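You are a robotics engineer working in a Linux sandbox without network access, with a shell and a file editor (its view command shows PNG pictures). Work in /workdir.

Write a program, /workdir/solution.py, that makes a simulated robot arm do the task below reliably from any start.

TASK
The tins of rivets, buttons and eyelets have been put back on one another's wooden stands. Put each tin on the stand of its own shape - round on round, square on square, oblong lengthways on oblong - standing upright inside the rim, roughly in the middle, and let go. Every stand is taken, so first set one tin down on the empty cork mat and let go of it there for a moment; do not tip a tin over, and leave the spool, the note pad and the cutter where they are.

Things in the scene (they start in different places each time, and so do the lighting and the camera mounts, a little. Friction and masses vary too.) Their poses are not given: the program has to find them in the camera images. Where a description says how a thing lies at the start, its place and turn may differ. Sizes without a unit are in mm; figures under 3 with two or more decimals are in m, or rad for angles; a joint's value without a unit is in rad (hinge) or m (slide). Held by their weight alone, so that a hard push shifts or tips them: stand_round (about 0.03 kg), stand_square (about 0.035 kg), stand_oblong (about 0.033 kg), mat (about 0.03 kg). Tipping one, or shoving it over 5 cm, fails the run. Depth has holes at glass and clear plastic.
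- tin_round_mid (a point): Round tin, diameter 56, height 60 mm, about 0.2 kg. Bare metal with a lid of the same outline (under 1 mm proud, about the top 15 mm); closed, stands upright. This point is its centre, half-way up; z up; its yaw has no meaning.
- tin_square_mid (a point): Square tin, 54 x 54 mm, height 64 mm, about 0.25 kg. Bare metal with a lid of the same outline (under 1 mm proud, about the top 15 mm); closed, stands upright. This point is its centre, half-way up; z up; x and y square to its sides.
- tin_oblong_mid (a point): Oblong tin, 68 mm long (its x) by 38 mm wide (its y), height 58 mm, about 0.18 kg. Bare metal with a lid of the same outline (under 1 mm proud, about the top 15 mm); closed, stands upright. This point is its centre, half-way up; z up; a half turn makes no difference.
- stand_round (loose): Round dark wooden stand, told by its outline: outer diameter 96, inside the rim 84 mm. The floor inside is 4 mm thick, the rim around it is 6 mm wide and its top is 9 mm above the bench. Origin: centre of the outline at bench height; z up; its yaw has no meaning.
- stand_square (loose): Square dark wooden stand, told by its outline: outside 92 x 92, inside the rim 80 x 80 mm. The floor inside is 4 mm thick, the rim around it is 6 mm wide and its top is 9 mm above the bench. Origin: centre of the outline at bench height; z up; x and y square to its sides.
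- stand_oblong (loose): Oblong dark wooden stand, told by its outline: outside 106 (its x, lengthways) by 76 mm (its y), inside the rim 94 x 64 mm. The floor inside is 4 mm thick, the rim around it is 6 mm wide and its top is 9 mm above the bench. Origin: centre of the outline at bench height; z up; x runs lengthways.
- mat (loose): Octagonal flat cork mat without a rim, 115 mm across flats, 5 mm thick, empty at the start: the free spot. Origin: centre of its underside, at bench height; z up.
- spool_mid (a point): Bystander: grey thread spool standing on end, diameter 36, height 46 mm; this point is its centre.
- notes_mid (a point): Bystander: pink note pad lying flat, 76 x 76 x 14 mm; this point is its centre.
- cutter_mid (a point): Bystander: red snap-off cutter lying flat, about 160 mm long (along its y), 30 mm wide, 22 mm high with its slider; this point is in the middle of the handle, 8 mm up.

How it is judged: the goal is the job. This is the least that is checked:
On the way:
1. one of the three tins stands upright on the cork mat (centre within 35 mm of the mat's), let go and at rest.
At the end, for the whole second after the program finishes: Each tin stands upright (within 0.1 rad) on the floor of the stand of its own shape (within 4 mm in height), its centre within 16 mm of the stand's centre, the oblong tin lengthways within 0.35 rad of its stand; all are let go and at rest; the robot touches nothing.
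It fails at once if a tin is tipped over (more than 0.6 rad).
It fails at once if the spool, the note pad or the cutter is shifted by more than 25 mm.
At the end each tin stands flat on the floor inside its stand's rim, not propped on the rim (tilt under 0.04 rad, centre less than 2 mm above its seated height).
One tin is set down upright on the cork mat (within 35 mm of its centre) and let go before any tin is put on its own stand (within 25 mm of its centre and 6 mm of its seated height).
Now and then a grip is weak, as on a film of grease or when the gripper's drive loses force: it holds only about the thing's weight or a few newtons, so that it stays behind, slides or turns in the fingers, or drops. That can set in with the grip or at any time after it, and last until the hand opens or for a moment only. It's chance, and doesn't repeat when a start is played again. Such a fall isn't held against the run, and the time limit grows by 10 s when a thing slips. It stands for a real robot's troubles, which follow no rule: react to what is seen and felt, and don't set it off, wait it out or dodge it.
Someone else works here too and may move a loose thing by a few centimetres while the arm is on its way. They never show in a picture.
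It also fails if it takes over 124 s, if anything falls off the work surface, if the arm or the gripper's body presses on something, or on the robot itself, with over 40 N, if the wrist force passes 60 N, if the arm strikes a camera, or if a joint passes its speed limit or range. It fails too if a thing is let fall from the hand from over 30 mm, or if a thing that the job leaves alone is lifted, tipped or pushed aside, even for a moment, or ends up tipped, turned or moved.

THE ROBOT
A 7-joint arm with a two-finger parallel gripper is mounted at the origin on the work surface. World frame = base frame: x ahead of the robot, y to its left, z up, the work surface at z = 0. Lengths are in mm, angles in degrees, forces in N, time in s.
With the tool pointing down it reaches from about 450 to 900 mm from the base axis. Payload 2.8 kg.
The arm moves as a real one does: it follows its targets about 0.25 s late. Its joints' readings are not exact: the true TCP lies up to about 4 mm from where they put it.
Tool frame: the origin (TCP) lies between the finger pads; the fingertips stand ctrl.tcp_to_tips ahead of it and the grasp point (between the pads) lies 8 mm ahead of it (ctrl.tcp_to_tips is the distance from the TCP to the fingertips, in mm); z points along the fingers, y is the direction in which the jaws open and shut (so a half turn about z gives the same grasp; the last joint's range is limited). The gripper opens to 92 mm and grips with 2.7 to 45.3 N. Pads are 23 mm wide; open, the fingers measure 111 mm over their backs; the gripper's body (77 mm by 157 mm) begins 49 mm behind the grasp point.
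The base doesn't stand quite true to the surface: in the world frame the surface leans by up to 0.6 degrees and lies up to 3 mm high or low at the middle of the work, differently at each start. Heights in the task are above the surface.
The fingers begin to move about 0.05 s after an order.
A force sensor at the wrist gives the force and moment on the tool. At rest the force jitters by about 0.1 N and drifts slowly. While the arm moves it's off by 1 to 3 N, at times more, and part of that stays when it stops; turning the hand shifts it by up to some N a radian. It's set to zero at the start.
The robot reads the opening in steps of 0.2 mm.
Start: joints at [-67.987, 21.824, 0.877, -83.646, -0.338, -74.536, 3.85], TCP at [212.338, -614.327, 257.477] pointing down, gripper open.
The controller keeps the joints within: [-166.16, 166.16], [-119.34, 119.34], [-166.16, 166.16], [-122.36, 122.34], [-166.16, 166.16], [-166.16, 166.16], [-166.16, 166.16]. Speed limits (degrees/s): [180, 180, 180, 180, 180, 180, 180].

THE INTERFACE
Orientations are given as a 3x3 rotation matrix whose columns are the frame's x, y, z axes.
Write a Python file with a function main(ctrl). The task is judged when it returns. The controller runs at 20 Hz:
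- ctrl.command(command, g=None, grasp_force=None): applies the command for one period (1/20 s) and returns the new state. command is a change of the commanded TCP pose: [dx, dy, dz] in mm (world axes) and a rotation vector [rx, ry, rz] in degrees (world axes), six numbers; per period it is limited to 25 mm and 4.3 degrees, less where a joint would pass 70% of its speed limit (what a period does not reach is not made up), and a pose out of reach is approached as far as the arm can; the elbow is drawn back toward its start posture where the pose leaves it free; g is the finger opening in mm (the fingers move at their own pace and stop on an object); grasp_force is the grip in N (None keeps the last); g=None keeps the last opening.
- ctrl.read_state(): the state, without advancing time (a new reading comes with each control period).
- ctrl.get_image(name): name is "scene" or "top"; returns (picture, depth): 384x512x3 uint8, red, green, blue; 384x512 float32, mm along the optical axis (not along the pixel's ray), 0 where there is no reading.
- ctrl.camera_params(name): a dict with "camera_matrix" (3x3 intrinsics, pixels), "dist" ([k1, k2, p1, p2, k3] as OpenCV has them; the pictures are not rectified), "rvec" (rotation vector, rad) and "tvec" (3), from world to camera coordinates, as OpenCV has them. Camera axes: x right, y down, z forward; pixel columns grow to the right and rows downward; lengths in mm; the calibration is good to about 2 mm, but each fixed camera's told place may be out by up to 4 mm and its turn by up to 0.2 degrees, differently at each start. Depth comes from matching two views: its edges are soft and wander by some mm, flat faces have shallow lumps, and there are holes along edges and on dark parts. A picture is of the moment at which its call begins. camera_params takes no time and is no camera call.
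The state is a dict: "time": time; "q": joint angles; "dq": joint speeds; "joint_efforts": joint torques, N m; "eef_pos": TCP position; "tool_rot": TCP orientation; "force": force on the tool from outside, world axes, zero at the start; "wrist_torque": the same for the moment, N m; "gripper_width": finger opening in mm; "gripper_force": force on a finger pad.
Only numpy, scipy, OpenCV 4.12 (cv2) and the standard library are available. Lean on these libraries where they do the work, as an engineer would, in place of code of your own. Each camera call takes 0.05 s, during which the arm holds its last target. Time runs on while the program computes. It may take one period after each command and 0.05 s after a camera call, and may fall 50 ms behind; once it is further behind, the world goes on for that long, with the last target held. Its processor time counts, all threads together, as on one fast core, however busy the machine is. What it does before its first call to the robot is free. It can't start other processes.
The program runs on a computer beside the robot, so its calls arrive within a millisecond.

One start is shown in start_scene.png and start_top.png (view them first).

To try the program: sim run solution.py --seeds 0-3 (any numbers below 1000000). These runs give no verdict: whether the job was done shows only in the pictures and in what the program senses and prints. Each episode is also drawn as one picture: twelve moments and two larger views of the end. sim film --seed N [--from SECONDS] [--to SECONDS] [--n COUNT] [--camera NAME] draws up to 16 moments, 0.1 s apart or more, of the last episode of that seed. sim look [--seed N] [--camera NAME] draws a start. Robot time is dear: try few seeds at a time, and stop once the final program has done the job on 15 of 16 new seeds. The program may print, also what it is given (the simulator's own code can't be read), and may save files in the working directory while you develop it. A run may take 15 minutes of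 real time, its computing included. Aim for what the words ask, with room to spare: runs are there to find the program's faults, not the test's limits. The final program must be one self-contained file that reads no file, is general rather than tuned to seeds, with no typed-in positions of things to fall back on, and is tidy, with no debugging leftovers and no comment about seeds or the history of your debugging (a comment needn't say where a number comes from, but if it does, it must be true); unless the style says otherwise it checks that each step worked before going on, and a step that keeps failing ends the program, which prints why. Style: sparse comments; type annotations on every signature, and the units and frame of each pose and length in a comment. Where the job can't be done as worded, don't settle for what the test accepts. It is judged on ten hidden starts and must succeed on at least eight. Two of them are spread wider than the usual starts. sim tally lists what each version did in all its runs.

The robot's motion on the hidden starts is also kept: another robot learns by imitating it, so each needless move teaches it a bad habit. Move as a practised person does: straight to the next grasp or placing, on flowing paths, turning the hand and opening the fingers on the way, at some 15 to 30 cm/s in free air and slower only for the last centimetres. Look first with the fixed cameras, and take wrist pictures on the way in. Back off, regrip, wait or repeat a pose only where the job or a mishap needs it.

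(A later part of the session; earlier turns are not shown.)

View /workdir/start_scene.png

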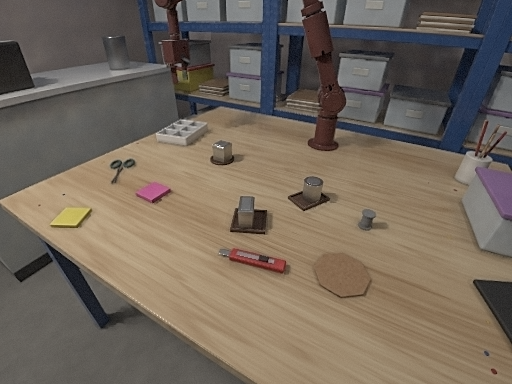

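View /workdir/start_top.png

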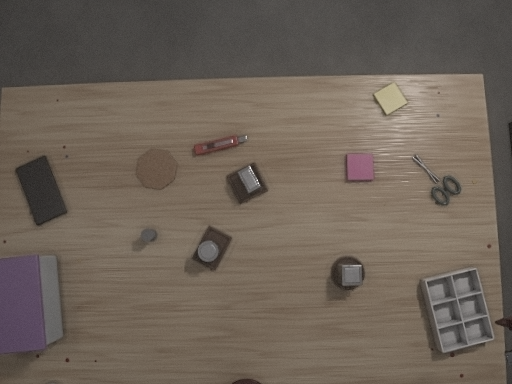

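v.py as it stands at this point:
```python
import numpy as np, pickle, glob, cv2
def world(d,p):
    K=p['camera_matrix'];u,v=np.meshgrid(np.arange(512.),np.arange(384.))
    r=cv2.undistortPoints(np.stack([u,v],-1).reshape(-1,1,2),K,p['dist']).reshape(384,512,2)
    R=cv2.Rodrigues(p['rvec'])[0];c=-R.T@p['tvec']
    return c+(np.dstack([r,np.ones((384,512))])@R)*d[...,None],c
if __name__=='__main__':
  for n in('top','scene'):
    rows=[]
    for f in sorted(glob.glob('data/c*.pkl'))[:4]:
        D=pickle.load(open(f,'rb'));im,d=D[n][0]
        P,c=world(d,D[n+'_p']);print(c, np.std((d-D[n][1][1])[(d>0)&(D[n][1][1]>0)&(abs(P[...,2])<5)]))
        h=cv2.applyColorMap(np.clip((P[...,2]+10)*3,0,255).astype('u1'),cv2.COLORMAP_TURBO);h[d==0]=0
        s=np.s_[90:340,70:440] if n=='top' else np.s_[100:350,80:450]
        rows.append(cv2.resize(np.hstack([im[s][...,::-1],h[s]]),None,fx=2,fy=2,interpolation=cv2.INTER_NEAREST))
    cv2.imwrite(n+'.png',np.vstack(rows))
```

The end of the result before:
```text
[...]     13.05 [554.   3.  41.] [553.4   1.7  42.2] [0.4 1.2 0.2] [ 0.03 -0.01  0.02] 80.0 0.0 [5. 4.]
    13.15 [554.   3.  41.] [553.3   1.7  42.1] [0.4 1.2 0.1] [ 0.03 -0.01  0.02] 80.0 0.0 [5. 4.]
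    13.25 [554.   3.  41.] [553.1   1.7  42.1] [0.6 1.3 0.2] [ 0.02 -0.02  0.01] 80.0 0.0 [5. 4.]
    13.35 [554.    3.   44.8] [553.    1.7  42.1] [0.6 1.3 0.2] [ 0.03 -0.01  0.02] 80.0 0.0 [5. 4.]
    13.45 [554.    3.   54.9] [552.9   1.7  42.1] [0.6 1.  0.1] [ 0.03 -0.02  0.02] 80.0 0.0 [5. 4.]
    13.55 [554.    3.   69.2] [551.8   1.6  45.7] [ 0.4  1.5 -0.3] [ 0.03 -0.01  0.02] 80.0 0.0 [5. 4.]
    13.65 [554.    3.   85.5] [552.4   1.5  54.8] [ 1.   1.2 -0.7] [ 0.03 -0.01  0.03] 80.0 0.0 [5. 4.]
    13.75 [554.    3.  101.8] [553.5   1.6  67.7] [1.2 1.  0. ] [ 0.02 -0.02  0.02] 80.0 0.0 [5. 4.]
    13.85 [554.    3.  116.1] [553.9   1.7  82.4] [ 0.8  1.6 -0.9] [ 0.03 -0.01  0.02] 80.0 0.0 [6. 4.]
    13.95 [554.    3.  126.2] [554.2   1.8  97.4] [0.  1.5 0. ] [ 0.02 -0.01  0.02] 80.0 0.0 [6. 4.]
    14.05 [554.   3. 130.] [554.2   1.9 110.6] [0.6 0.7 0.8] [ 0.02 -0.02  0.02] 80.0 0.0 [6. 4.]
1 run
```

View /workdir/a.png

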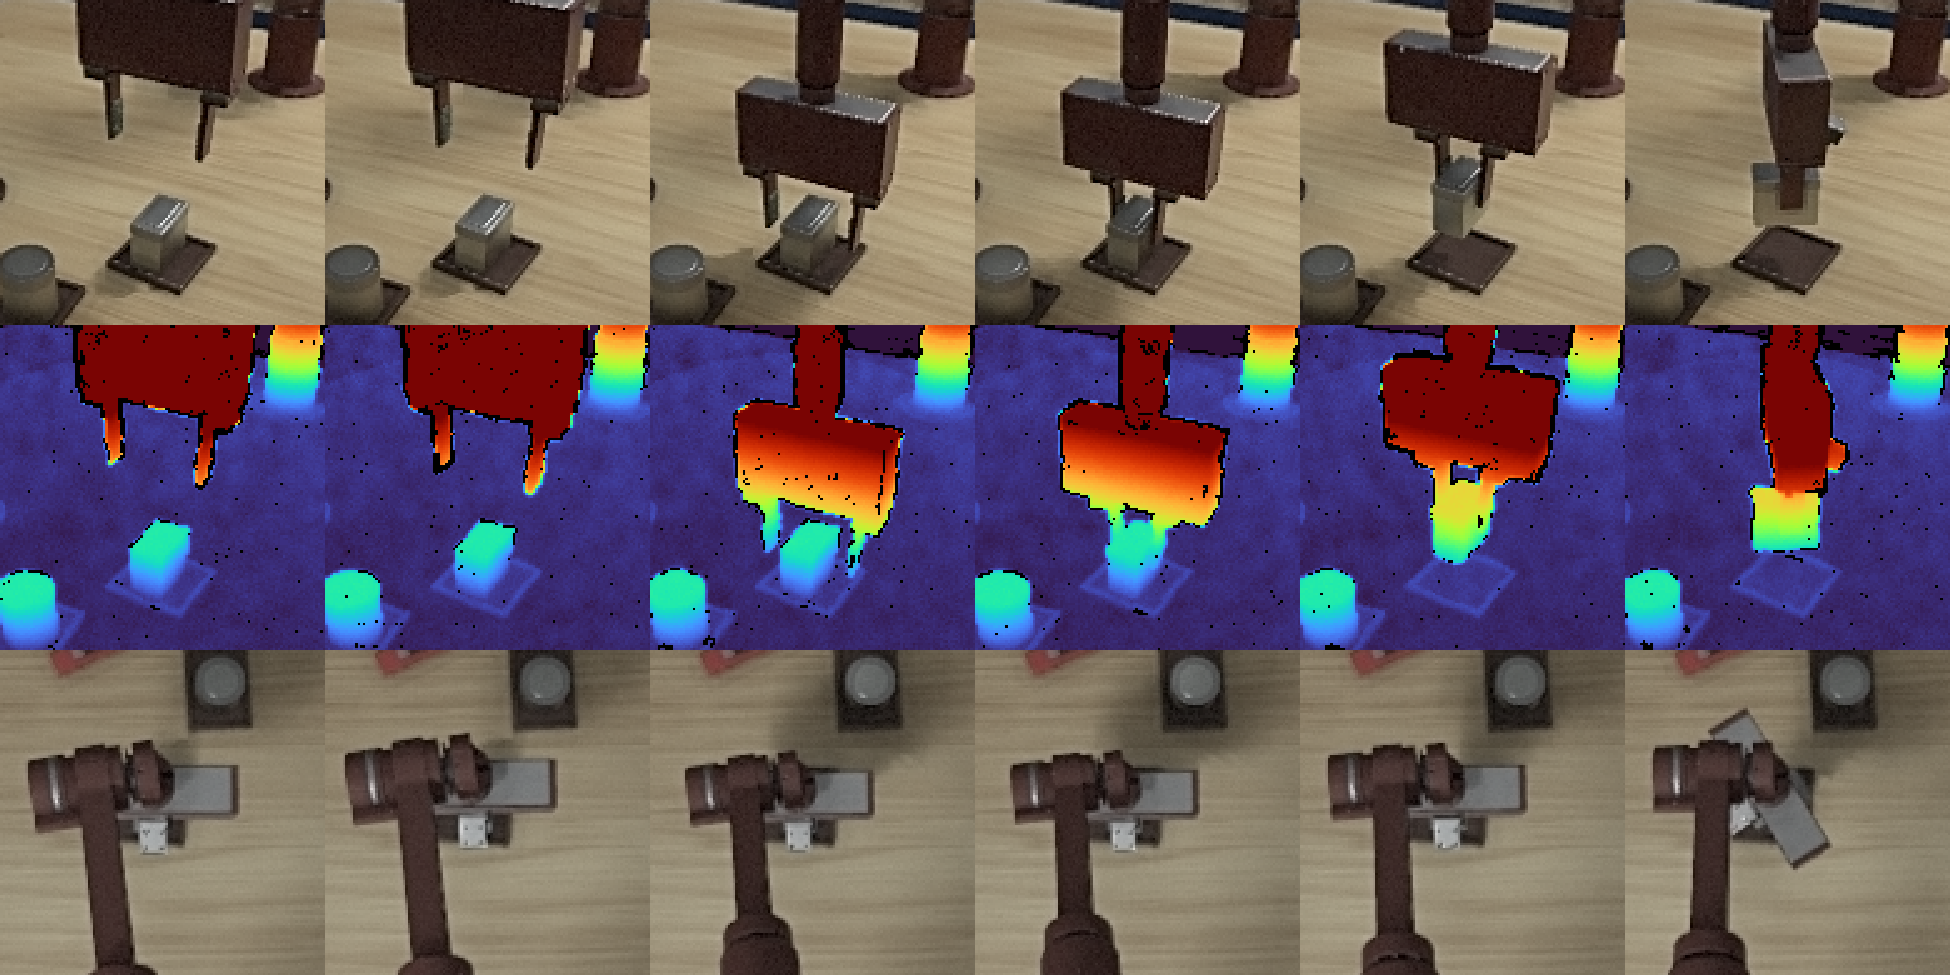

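```bash
cd /workdir; cat > solution.py <<'E'
"""Put three tins back on their own stands, using the cork mat as the free spot.

Lengths are in mm, angles in degrees, forces in N and times in s. Unless a comment says
otherwise, places are in the bench frame: world x and y, and z measured up from the bench.
A pose is [x, y, z, yaw].
"""
from __future__ import annotations

from dataclasses import dataclass, field
from typing import Any, Callable, Iterator

import cv2
import numpy as np
from scipy.ndimage import uniform_filter1d
from scipy.optimize import least_squares, linear_sum_assignment
from scipy.spatial import cKDTree
from scipy.spatial.transform import Rotation

Array = np.ndarray

PERIOD = 0.05
TIME_LIMIT = 124.0
REACH = (450.0, 900.0)  # mm from the base axis
WRIST_TURN = 135.0  # hand yaw allowed either side of the arm's azimuth
FULL_OPENING = 92.0  # mm
FINGER = (23.0, 10.0)  # mm, width and thickness
GRIP_FORCE, FIRM_GRIP_FORCE = 22.0, 40.0
GRIP_DEPTH = 35.0  # mm from the top of a tin down to the fingertips
CARRY_HEIGHT = 58.0  # mm, underside of a carried tin
TRAVEL_HEIGHT = 100.0  # mm, fingertips of the empty hand
MARGIN = 22.0  # mm kept from whatever is passed
CORNER = 34.0  # mm of path rounded on either side of a corner
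SPEED, CREEP = 270.0, 16.0  # mm/s
ACCELERATION, BRAKING = 800.0, 350.0  # mm/s^2
TURN_RATE = 70.0  # degrees/s
TOUCH_FORCE, BUMP_FORCE = 3.5, 12.0
LOOK_INTERVAL = 0.3
SEARCH = 60.0  # mm that a thing may have moved between two looks
CELL = 2.0  # mm, grid of the rectified pictures
MAX_FAILURES = 4


class TaskError(Exception):
    """The job cannot go on."""


@dataclass(eq=False)
class Thing:
    """An upright prism: a tin, a stand or the mat."""

    name: str
    size: tuple[float, float]  # mm along its own x and y
    height: float  # mm: the top of a tin, or the floor of a stand or the mat
    symmetry: float  # turn that leaves it looking the same; 0 if round
    pose: Array = field(default_factory=lambda: np.zeros(4))  # centre of its underside

    @property
    def radius(self) -> float:
        return float(np.hypot(*self.size) if self.symmetry else self.size[0]) / 2

    def outside(self, local: Array) -> Array:
        """Signed distance (mm) from the outline, of points (mm) in the thing's own frame."""
        if not self.symmetry:
            return np.hypot(local[..., 0], local[..., 1]) - self.size[0] / 2
        return box_distance(np.abs(local[..., 0]) - self.size[0] / 2,
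                            np.abs(local[..., 1]) - self.size[1] / 2)

    def distance(self, points: Array) -> Array:
        """Signed distance (mm) from the outline, of points (mm) in the bench frame."""
        return self.outside(to_local(points, self.pose))

    def nearest_yaw(self, yaw: float, reference: float) -> float:
        """The yaw equivalent to the given one that lies nearest the reference."""
        return reference + wrap(yaw - reference, self.symmetry) if self.symmetry else reference


def wrap(angle: Any, period: float = 360.0) -> Any:
    return (angle + period / 2) % period - period / 2


def turn(yaw: float) -> Array:
    c, s = np.cos(np.radians(yaw)), np.sin(np.radians(yaw))
    return np.array([[c, -s], [s, c]])


def to_local(points: Array, pose: Array) -> Array:
    """x and y (mm) of bench points in the frame of a pose."""
    return (points[..., :2] - pose[:2]) @ turn(pose[3])


def box_distance(a: Array, b: Array) -> Array:
    """Signed distance from the intersection of two shapes at right angles, given each one's."""
    return np.hypot(np.maximum(a, 0), np.maximum(b, 0)) + np.minimum(np.maximum(a, b), 0)


def apart(a: Array, b: Array) -> float:
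    """Horizontal distance (mm) between two places."""
    return float(np.hypot(*(a[:2] - b[:2])))


def limited(vector: Array, length: float) -> Array:
    return vector * min(1.0, length / max(float(np.linalg.norm(vector)), 1e-9))


def grow(mask: Array, pixels: int) -> Array:
    return cv2.dilate(mask.astype(np.uint8), np.ones((2 * pixels + 1,) * 2, np.uint8)) > 0


def in_reach(points: Array, slack: float) -> Array:
    """Which points lie ahead of the robot and within slack (mm) of its reach."""
    radius = np.hypot(points[..., 0], points[..., 1])
    return (points[..., 0] > 150) & (radius > REACH[0] - slack) & (radius < REACH[1] + slack)


# ---------------------------------------------------------------- seeing

class Camera:
    """A fixed camera whose readings are levelled to the bench it sees."""

    def __init__(self, ctrl: Any, name: str) -> None:
        self.ctrl, self.name = ctrl, name
        params = ctrl.camera_params(name)
        self.matrix, self.dist = params["camera_matrix"], params["dist"]
        self.axes = cv2.Rodrigues(params["rvec"])[0].T  # camera to bench
        self.origin = -self.axes @ params["tvec"]  # mm
        rgb, depth = ctrl.get_image(name)
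        pixels = np.dstack(np.meshgrid(*(np.arange(n, dtype=np.float32) for n in depth.shape[::-1])))
        flat = cv2.undistortPoints(pixels.reshape(-1, 1, 2), self.matrix, self.dist)
        rays = cv2.convertPointsToHomogeneous(flat).reshape(*depth.shape, 3)
        sample = self.origin + (rays[::3, ::3] @ self.axes.T) * depth[::3, ::3, None]
        self.plane = self._fit_bench(sample[in_reach(sample, 50) & (np.abs(sample[..., 2]) < 25)])
        shear = np.array([[1, 0, 0], [0, 1, 0], [-self.plane[0], -self.plane[1], 1]])
        self.axes = shear @ self.axes
        self.origin = shear @ self.origin - [0, 0, self.plane[2]]
        self.rays = cv2.transform(rays, self.axes)
        self.first = (rgb, depth)

    @staticmethod
    def _fit_bench(points: Array) -> Array:
        """(a, b, c) of z = a x + b y + c, in the world frame (mm)."""
        design = np.c_[points[:, :2], np.ones(len(points))]
        keep = np.ones(len(points), bool)
        for tolerance in (8, 5, 4, 4):
            plane = np.linalg.lstsq(design[keep], points[keep, 2], rcond=None)[0]
            keep = np.abs(design @ plane - points[:, 2]) < tolerance
        return plane

    def look(self) -> View:
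        return View(self, *self.ctrl.get_image(self.name))


class View:
    """One picture, with a bench-frame point (mm) for every pixel."""

    def __init__(self, camera: Camera, rgb: Array, depth: Array) -> None:
        self.camera, self.rgb = camera, rgb
        valid = depth > 0
        self.depth = np.where(valid, depth, cv2.medianBlur(depth, 3))
        self.valid = self.depth > 0
        self.points = camera.rays * self.depth[..., None] + camera.origin.astype(np.float32)

    def _window(self, centre: Array, radius: float, top: float) -> tuple[slice, slice]:
        """The pixels that show an upright box (mm) standing on the bench."""
        camera = self.camera
        corners = np.array([[centre[0] + x, centre[1] + y, z] for x in (-radius, radius)
                            for y in (-radius, radius) for z in (0, top)])
        local = np.linalg.solve(camera.axes, (corners - camera.origin).T).T
        pixels = cv2.projectPoints(local, np.zeros(3), np.zeros(3), camera.matrix, camera.dist)[0][:, 0]
        limit = np.array(self.depth.shape[::-1])
        low = np.clip(pixels.min(0).astype(int) - 3, 0, limit - 2)
        high = np.clip(pixels.max(0).astype(int) + 4, low + 2, limit)
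        return slice(low[1], high[1]), slice(low[0], high[0])

    def metal_points(self, centre: Array, radius: float, low: float, high: float) -> Array:
        """Points that may lie on a tin, within radius of centre and between two heights (mm)."""
        window = self._window(centre, radius, high)
        points, valid, depth = self.points[window], self.valid[window], self.depth[window]
        colour = cv2.blur(self.rgb[window].astype(np.float32), (2, 2))
        reddish = colour[..., 0] > 1.35 * colour[..., 1]
        keep = valid & ~reddish & (points[..., 2] > low) & ~grow(valid & (points[..., 2] > high), 2)
        if self.camera.name == "scene":
            # Soft depth edges smear a tin out backwards in the slanted view.
            keep &= cv2.morphologyEx(depth, cv2.MORPH_GRADIENT, np.ones((3, 3), np.uint8)) < 30
        points = points[keep]
        return points[np.hypot(*(points[:, :2] - centre[:2]).T) < radius].astype(float)

    def pixels_on(self, tin: Thing, place: Array) -> float:
        """Roughly how many pixels show a tin standing in full view at a place (mm)."""
        sight = place[:3] - self.camera.origin
        distance = np.linalg.norm(sight)
        steep = abs(sight[2]) / distance
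        area = tin.size[0] * tin.size[1] * steep + tin.size[1] * tin.height * np.sqrt(1 - steep ** 2)
        return float(area * (self.camera.matrix[0, 0] / distance) ** 2)

    def rectified(self, centre: Array, radius: float) -> tuple[Array, Array, Array, Array]:
        """Grid points (mm), colour, height (mm) and visibility of a square of bench, from above."""
        camera, count = self.camera, 2 * int(radius / CELL) + 1
        corner = centre[:2] - CELL * (count // 2)
        to_bench = np.array([[CELL, 0, corner[0]], [0, CELL, corner[1]], [0, 0, 6.0]])
        to_bench[:, 2] -= camera.origin
        maps = cv2.initUndistortRectifyMap(camera.matrix, camera.dist, np.linalg.solve(to_bench, camera.axes),
                                           np.eye(3), (count, count), cv2.CV_32FC1)
        height = np.where(self.valid, self.points[..., 2], np.float32(6))
        covered = grow(cv2.medianBlur(height, 3) > 15, 1).astype(np.uint8)
        visible = cv2.remap(covered, *maps, cv2.INTER_NEAREST, borderValue=1) == 0
        grid = corner + CELL * np.dstack(np.meshgrid(np.arange(count), np.arange(count)))
        colour = cv2.remap(self.rgb, *maps, cv2.INTER_LINEAR).astype(np.float32) + 1
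        return grid, colour, cv2.remap(height, *maps, cv2.INTER_LINEAR), visible


def fit_tin(tin: Thing, points: Array, start: Array, jaw_yaw: float | None = None) -> tuple[Array, float, Array]:
    """Fit a tin's surface to points (mm), beginning at the pose start.

    A free tin is taken to be upright. One in the jaws keeps its yaw but may swing about their axis.
    Returns the pose (its middle, lowered by half its height), the swing and each point's miss (mm).
    """
    def misses(x: Array, cloud: Array) -> Array:
        local = cloud - x[:3] - [0, 0, tin.height / 2]
        if jaw_yaw is None:
            flat = local[:, :2] @ turn(x[3])
        else:
            local[:, :2] = local[:, :2] @ turn(jaw_yaw)
            local[:, ::2] = local[:, ::2] @ turn(x[3])
            flat = local[:, :2] @ turn(start[3] - jaw_yaw)
        return box_distance(tin.outside(flat), np.abs(local[:, 2]) - tin.height / 2)

    first = start if jaw_yaw is None else np.r_[start[:3], 0.0]
    sample = points[::len(points) // 500 + 1]
    step = least_squares(lambda d: np.r_[misses(first + d, sample), 0.15 * d], np.zeros(4),
                         loss="cauchy", f_scale=2.5, ftol=1e-3, max_nfev=15).x
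    x = first + step
    if jaw_yaw is None:
        return x, 0.0, np.abs(misses(x, points))
    return np.r_[x[:3], start[3]], float(x[3]), np.abs(misses(x, points))


def outline_scores(seat: Thing, evidence: Array, yaw: float) -> Array:
    """Mean evidence inside the seat's outline, for its centre on each grid cell."""
    half = int(seat.radius / CELL) + 2
    axis = CELL * np.arange(-half, half + 1)
    inside = np.clip(0.5 - seat.outside(np.dstack(np.meshgrid(axis, axis)) @ turn(yaw)) / CELL, 0, 1)
    return cv2.filter2D(evidence, -1, (inside / inside.sum()).astype(np.float32), borderType=cv2.BORDER_CONSTANT)


def match_seat(seat: Thing, view: View, centre: Array, search: float, yaws: Array,
               others: list[Thing]) -> tuple[Array, float, float]:
    """Find a stand or the mat within search (mm) of centre.

    Returns its pose, its score (up to 1), and how fast the score falls in its flattest direction.
    """
    grid, colour, height, visible = view.rectified(centre, search + seat.radius + 10)
    if not visible.any():
        return seat.pose, 0.0, 0.0
    light = colour.sum(2)
    light /= np.percentile(light[visible], 70)
    if seat.name == "mat":
        redness = np.log(colour[..., 0] / colour[..., 1])
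        redness -= np.percentile(redness[visible], 35)
        evidence = (np.clip((redness - 0.055) / 0.03, -1, 1)
                    + np.clip((cv2.blur(height, (3, 3)) - 2.5) / 2, -1, 1)) / 2
        evidence[(redness > 0.3) | (height > 11)] = -1
    else:
        # A stand is dark and raised; a shadow is only dark.
        evidence = np.clip((0.48 - light) / 0.15, -1, 1) - np.clip((2 - cv2.blur(height, (3, 3))) / 2, 0, 1)
        evidence = np.maximum(evidence, -1)
    for other in others:
        if apart(other.pose, centre) < 1.5 * (search + seat.radius) + other.radius:
            evidence[other.distance(grid) < 2] = -0.5
    evidence = (evidence * visible).astype(np.float32)
    allowed = (np.linalg.norm(grid - centre[:2], axis=2) <= search) & in_reach(grid, 100)
    if not allowed.any():
        return seat.pose, 0.0, 0.0
    maps = [outline_scores(seat, evidence, yaw) for yaw in (yaws if seat.symmetry else yaws[:1])]
    peaks = np.array([scores[allowed].max() for scores in maps])
    best = int(peaks.argmax())
    scores, yaw = maps[best], float(yaws[best])
    if 0 < best < len(maps) - 1:
        yaw += (yaws[1] - yaws[0]) * vertex(peaks[best - 1:best + 2])
    row, col = np.unravel_index(np.where(allowed, scores, -2).argmax(), scores.shape)
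    shift = CELL * np.array([vertex(scores[row, col - 1:col + 2]), vertex(scores[row - 1:row + 2, col])])
    ring = np.abs(np.linalg.norm(grid - grid[row, col], axis=2) - 10) < CELL / 2
    return np.r_[grid[row, col] + shift, 0, yaw], float(peaks[best]), float(peaks[best] - scores[ring].max())


def vertex(values: Array) -> float:
    """Where a parabola through three samples peaks, in samples from the middle one."""
    bend = min(values[0] - 2 * values[1] + values[2], -1e-9)
    return float(np.clip(0.5 * (values[0] - values[2]) / bend, -0.5, 0.5))


class Bench:
    """Where everything is, kept up to date from the two cameras."""

    def __init__(self, ctrl: Any) -> None:
        self.tins = [Thing("round tin", (56, 56), 60, 0), Thing("square tin", (54, 54), 64, 90),
                     Thing("oblong tin", (68, 38), 58, 180)]
        self.stands = [Thing("round stand", (96, 96), 4, 0), Thing("square stand", (92, 92), 4, 90),
                       Thing("oblong stand", (106, 76), 4, 180)]
        self.mat = Thing("mat", (118, 118), 5, 0)
        self.seats = [*self.stands, self.mat]
        self.own_stand = dict(zip(self.tins, self.stands))
        self.top, self.scene = Camera(ctrl, "top"), Camera(ctrl, "scene")
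        self.plane = (self.top.plane + self.scene.plane) / 2  # world z = a x + b y + c, mm
        above = View(self.top, *self.top.first)
        self._find_tins(above)
        self._register(View(self.scene, *self.scene.first))
        above = View(self.top, *self.top.first)
        self._find_seats(above)
        self._clutter_image = np.zeros_like(above.points)
        self.clutter = np.zeros((0, 3))  # tops of everything but the tins, mm
        self.map_clutter(above, None)

    def _find_tins(self, view: View) -> None:
        height = view.points[..., 2]
        lids = view.valid & in_reach(view.points, 100) & (height > 53) & (height < 80)
        count, labels = cv2.connectedComponents(lids.astype(np.uint8))
        candidates = []
        for label in np.flatnonzero(np.bincount(labels.ravel(), minlength=count)[1:] > 100) + 1:
            centre, sides, angle = cv2.minAreaRect(view.points[labels == label][:, :2])
            if min(sides) < 28 or max(sides) > 85:
                continue
            start = np.r_[centre, 4, angle if sides[0] > sides[1] else angle + 90]
            points = view.metal_points(start, 48, 25, 85)
            fits = [fit_tin(tin, points, start) for tin in self.tins]
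            area = np.count_nonzero(labels == label) * (view.depth[labels == label].mean() / self.top.matrix[0, 0]) ** 2
            costs = [np.minimum(miss, 6).mean() + abs(pose[2] - 4) / 4 for pose, _, miss in fits]
            candidates.append(([pose for pose, _, _ in fits], costs))
        if len(candidates) < len(self.tins):
            raise TaskError(f"only {len(candidates)} of the tins can be seen")
        self.costs = [costs for _, costs in candidates]
        for blob, kind in zip(*linear_sum_assignment([costs for _, costs in candidates])):
            self.tins[kind].pose = candidates[blob][0][kind]

    def _register(self, slanted: View) -> None:
        """Shift both cameras to the middle of where they put the tins."""
        found = [(tin, self._locate_tin(tin, slanted, SEARCH, None)) for tin in self.tins]
        gaps = [pose[:2] - tin.pose[:2] for tin, pose in found if pose is not None]
        self.gaps = gaps
        if not gaps:
            raise TaskError("the scene camera sees none of the tins")
        half = np.mean(gaps, axis=0) / 2
        self.top.origin[:2] += half
        self.scene.origin[:2] -= half
        for tin in self.tins:
            tin.pose[:2] += half

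    def _find_seats(self, view: View) -> None:
        matches = [[match_seat(stand, view, tin.pose, 30, np.arange(-6, stand.symmetry + 7, 6.0), [])
                    for stand in self.stands] for tin in self.tins]
        scores = np.array([[score for _, score, _ in row] for row in matches])
        self.scores = scores
        for under, kind in zip(*linear_sum_assignment(scores, maximize=True)):
            if scores[under, kind] < 0.1:
                raise TaskError(f"the {self.stands[kind].name} cannot be found")
            self.stands[kind].pose = matches[under][kind][0]
        middle = np.mean([stand.pose for stand in self.stands], axis=0)
        self.mat.pose, score, _ = match_seat(self.mat, view, middle, 550, np.zeros(1), self.stands)
        self.mat_score = score
        if score < 0.2:
            raise TaskError("the mat cannot be found")

    def map_clutter(self, view: View, held: Thing | None) -> None:
        """Refresh the obstacle points from a top view, wherever the arm does not hide them."""
        height = np.where(view.valid, view.points[..., 2], np.float32(0))
        raised = cv2.medianBlur(height, 3) > 16
        _, labels = cv2.connectedComponents((raised | ~view.valid).astype(np.uint8))
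        arm = grow(np.isin(labels, np.unique(labels[raised & (height > 220)])), 3)
        np.copyto(self._clutter_image, view.points, where=(~arm & raised & view.valid)[..., None])
        self._clutter_image[~arm & ~raised] = 0
        points = self._clutter_image[::2, ::2].reshape(-1, 3)
        points[points[:, 2] < 16] = 0
        index = np.flatnonzero(points[:, 2])
        for tin in self.tins:
            points[index[tin.distance(points[index]) < 12]] = 0
        self._clutter_image[::2, ::2] = points.reshape(self._clutter_image[::2, ::2].shape)
        points = points[index]
        self.clutter = points[(points[:, 2] > 0) & in_reach(points, 200)]

    def obstacles(self, ignored: Thing) -> Array:
        """Points (mm) on top of everything that stands on the bench, but for one tin."""
        axis = np.arange(-40, 41, 4.0)
        patch = np.dstack(np.meshgrid(axis, axis)).reshape(-1, 2)
        clouds = [self.clutter]
        for tin in self.tins:
            if tin is not ignored:
                lid = patch[tin.outside(patch) < 2] @ turn(tin.pose[3]).T + tin.pose[:2]
                clouds.append(np.c_[lid, np.full(len(lid), tin.pose[2] + tin.height)])
        return np.vstack(clouds)

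    def _tin_points(self, tin: Thing, view: View, centre: Array, radius: float, high: float,
                    hand: Hand | None) -> Array:
        points = view.metal_points(centre, radius, 17, high)
        for other in self.tins:
            if other is not tin:
                points = points[(other.distance(points) > 8) | (points[:, 2] > 80)]
        return points if hand is None else points[~hand.covers(points)]

    def _locate_tin(self, tin: Thing, view: View, search: float, hand: Hand | None) -> Array | None:
        points = self._tin_points(tin, view, tin.pose, search + tin.radius, 88, hand)
        lid = points[points[:, 2] > tin.height - 6]
        if len(lid) < 15:
            return None
        centre = np.median(lid, axis=0)
        starts = [np.r_[tin.pose[:2], 4, tin.pose[3]]] if apart(centre, tin.pose) < 20 else []
        turns = np.arange(0, tin.symmetry or 1, 45.0)
        starts += [np.r_[centre[:2], 4, tin.pose[3] + wrap(angle, 180)] for angle in turns]
        points = points[np.hypot(*(points[:, :2] - centre[:2]).T) < tin.radius + 18]
        enough = 0.25 * view.pixels_on(tin, centre)
        if len(points) < enough:
            return None
        best, best_share = None, 0.75
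        for start in starts:
            pose, _, miss = fit_tin(tin, points, start)
            share = np.mean(miss < 4)
            self.q = (len(points) / enough / 4, share)
            if share > best_share and -4 < pose[2] < 13:
                best, best_share = pose, share
            if best_share > 0.88:
                break
        return best

    def locate_held(self, tin: Thing, view: View, hand: Hand, expected: Array) -> tuple[Array, float] | None:
        """Pose and swing of a tin in the jaws, or None if it is not clearly seen there."""
        points = self._tin_points(tin, view, expected, tin.radius + 14, hand.pose[2] + 60, hand)
        points = points[(points[:, 2] > expected[2] - GRIP_DEPTH) & (points[:, 2] < hand.pose[2] + 28)]
        if len(points) < 0.2 * view.pixels_on(tin, expected):
            return None
        start = expected.copy()
        start[2] = min(expected[2], np.percentile(points[:, 2], 97) - tin.height + 2)
        pose, swing, miss = fit_tin(tin, points, start, hand.pose[3])
        self.q = (len(points) / view.pixels_on(tin, expected), np.mean(miss < 4))
        return (pose, swing) if np.mean(miss < 4) > 0.75 else None

    def _locate_seat(self, seat: Thing, view: View) -> Array | None:
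        others = [other for other in self.seats if other is not seat]
        pose, score, sharpness = match_seat(seat, view, seat.pose, SEARCH,
                                            seat.pose[3] + np.arange(-10, 11, 5.0), others)
        if seat.symmetry and score > 0.1 and (apart(pose, seat.pose) > 8 or abs(pose[3] - seat.pose[3]) > 6):
            yaws = seat.pose[3] + np.arange(-42, 43, 6.0)
            pose, score, sharpness = match_seat(seat, view, pose, 16, yaws, others)
        self.q = (score, sharpness)
        return pose if score > 0.25 and sharpness > 0.02 else None

    def update(self, thing: Thing, view: View, hand: Hand, search: float = SEARCH) -> bool:
        """Look for a thing near where it was last seen; says whether it was found."""
        pose = self._locate_tin(thing, view, search, hand) if thing in self.tins else self._locate_seat(thing, view)
        if pose is None:
            return False
        pose[3] = thing.nearest_yaw(pose[3], thing.pose[3])
        moved = apart(pose, thing.pose) > 6 or abs(pose[3] - thing.pose[3]) > 10
        thing.pose = pose if moved else thing.pose + 0.4 * (pose - thing.pose)
        return True


@dataclass
class Hand:
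    """The gripper at one moment."""

    pose: Array  # of the fingertips' midpoint; yaw is that of the tool's x axis
    opening: float  # mm

    def covers(self, points: Array) -> Array:
        """Which points (mm) lie on or beside a finger."""
        along, across = np.abs(to_local(points, self.pose)).T
        return ((along < FINGER[0] / 2 + 6) & (points[:, 2] > self.pose[2] - 6)
                & (across > self.opening / 2 - 5) & (across < self.opening / 2 + FINGER[1] + 10))
E
cat > t1.py <<'E'
import pickle,glob,time,numpy as np,cv2,solution as S
np.set_printoptions(precision=2,suppress=True,linewidth=170)
class C:
    def __init__(s,D):s.D=D;s.k=0
    def camera_params(s,n):return s.D[n+'_p']
    def get_image(s,n):return s.D[n][s.k]
for f in sorted(glob.glob('data/c*.pkl')):
    c=C(pickle.load(open(f,'rb')));t=time.process_time();b=S.Bench(c);print(f,time.process_time()-t)
    print(np.c_[b.costs,b.scores],np.array(b.gaps).ravel(),b.mat_score,len(b.clutter))
    for th in b.tins+b.seats:
        o=''
        for cam in(b.top,b.scene):
            for c.k in(1,2):
                v=cam.look();t=time.process_time();b.q=None
                p=b._locate_tin(th,v,60,None) if th in b.tins else b._locate_seat(th,v)
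                o+=' | %s'%(None if p is None else (p-th.pose).round(1))
            o+=' q%s %dms'%(np.array(b.q),1000*(time.process_time()-t))
        print(th.name.ljust(12),th.pose.round(),o)
E
OMP_NUM_THREADS=1 python3 t1.py
```

```text
Traceback (most recent call last):
  File "/workdir/t1.py", line 8, in <module>
    c=C(pickle.load(open(f,'rb')));t=time.process_time();b=S.Bench(c);print(f,time.process_time()-t)
                                                           ~~~~~~~^^^
  File "/workdir/solution.py", line 305, in __init__
    self._find_tins(above)
    ~~~~~~~~~~~~~~~^^^^^^^
  File "/workdir/solution.py", line 319, in _find_tins
    centre, sides, angle = cv2.minAreaRect(view.points[labels == label][:, :2])
                           ~~~~~~~~~~~~~~~^^^^^^^^^^^^^^^^^^^^^^^^^^^^^^^^^^^^^
cv2.error: OpenCV(4.12.0) /io/opencv/modules/imgproc/src/convhull.cpp:143: error: (-215:Assertion failed) total >= 0 && (depth == CV_32F || depth == CV_32S) in function 'convexHull'
```

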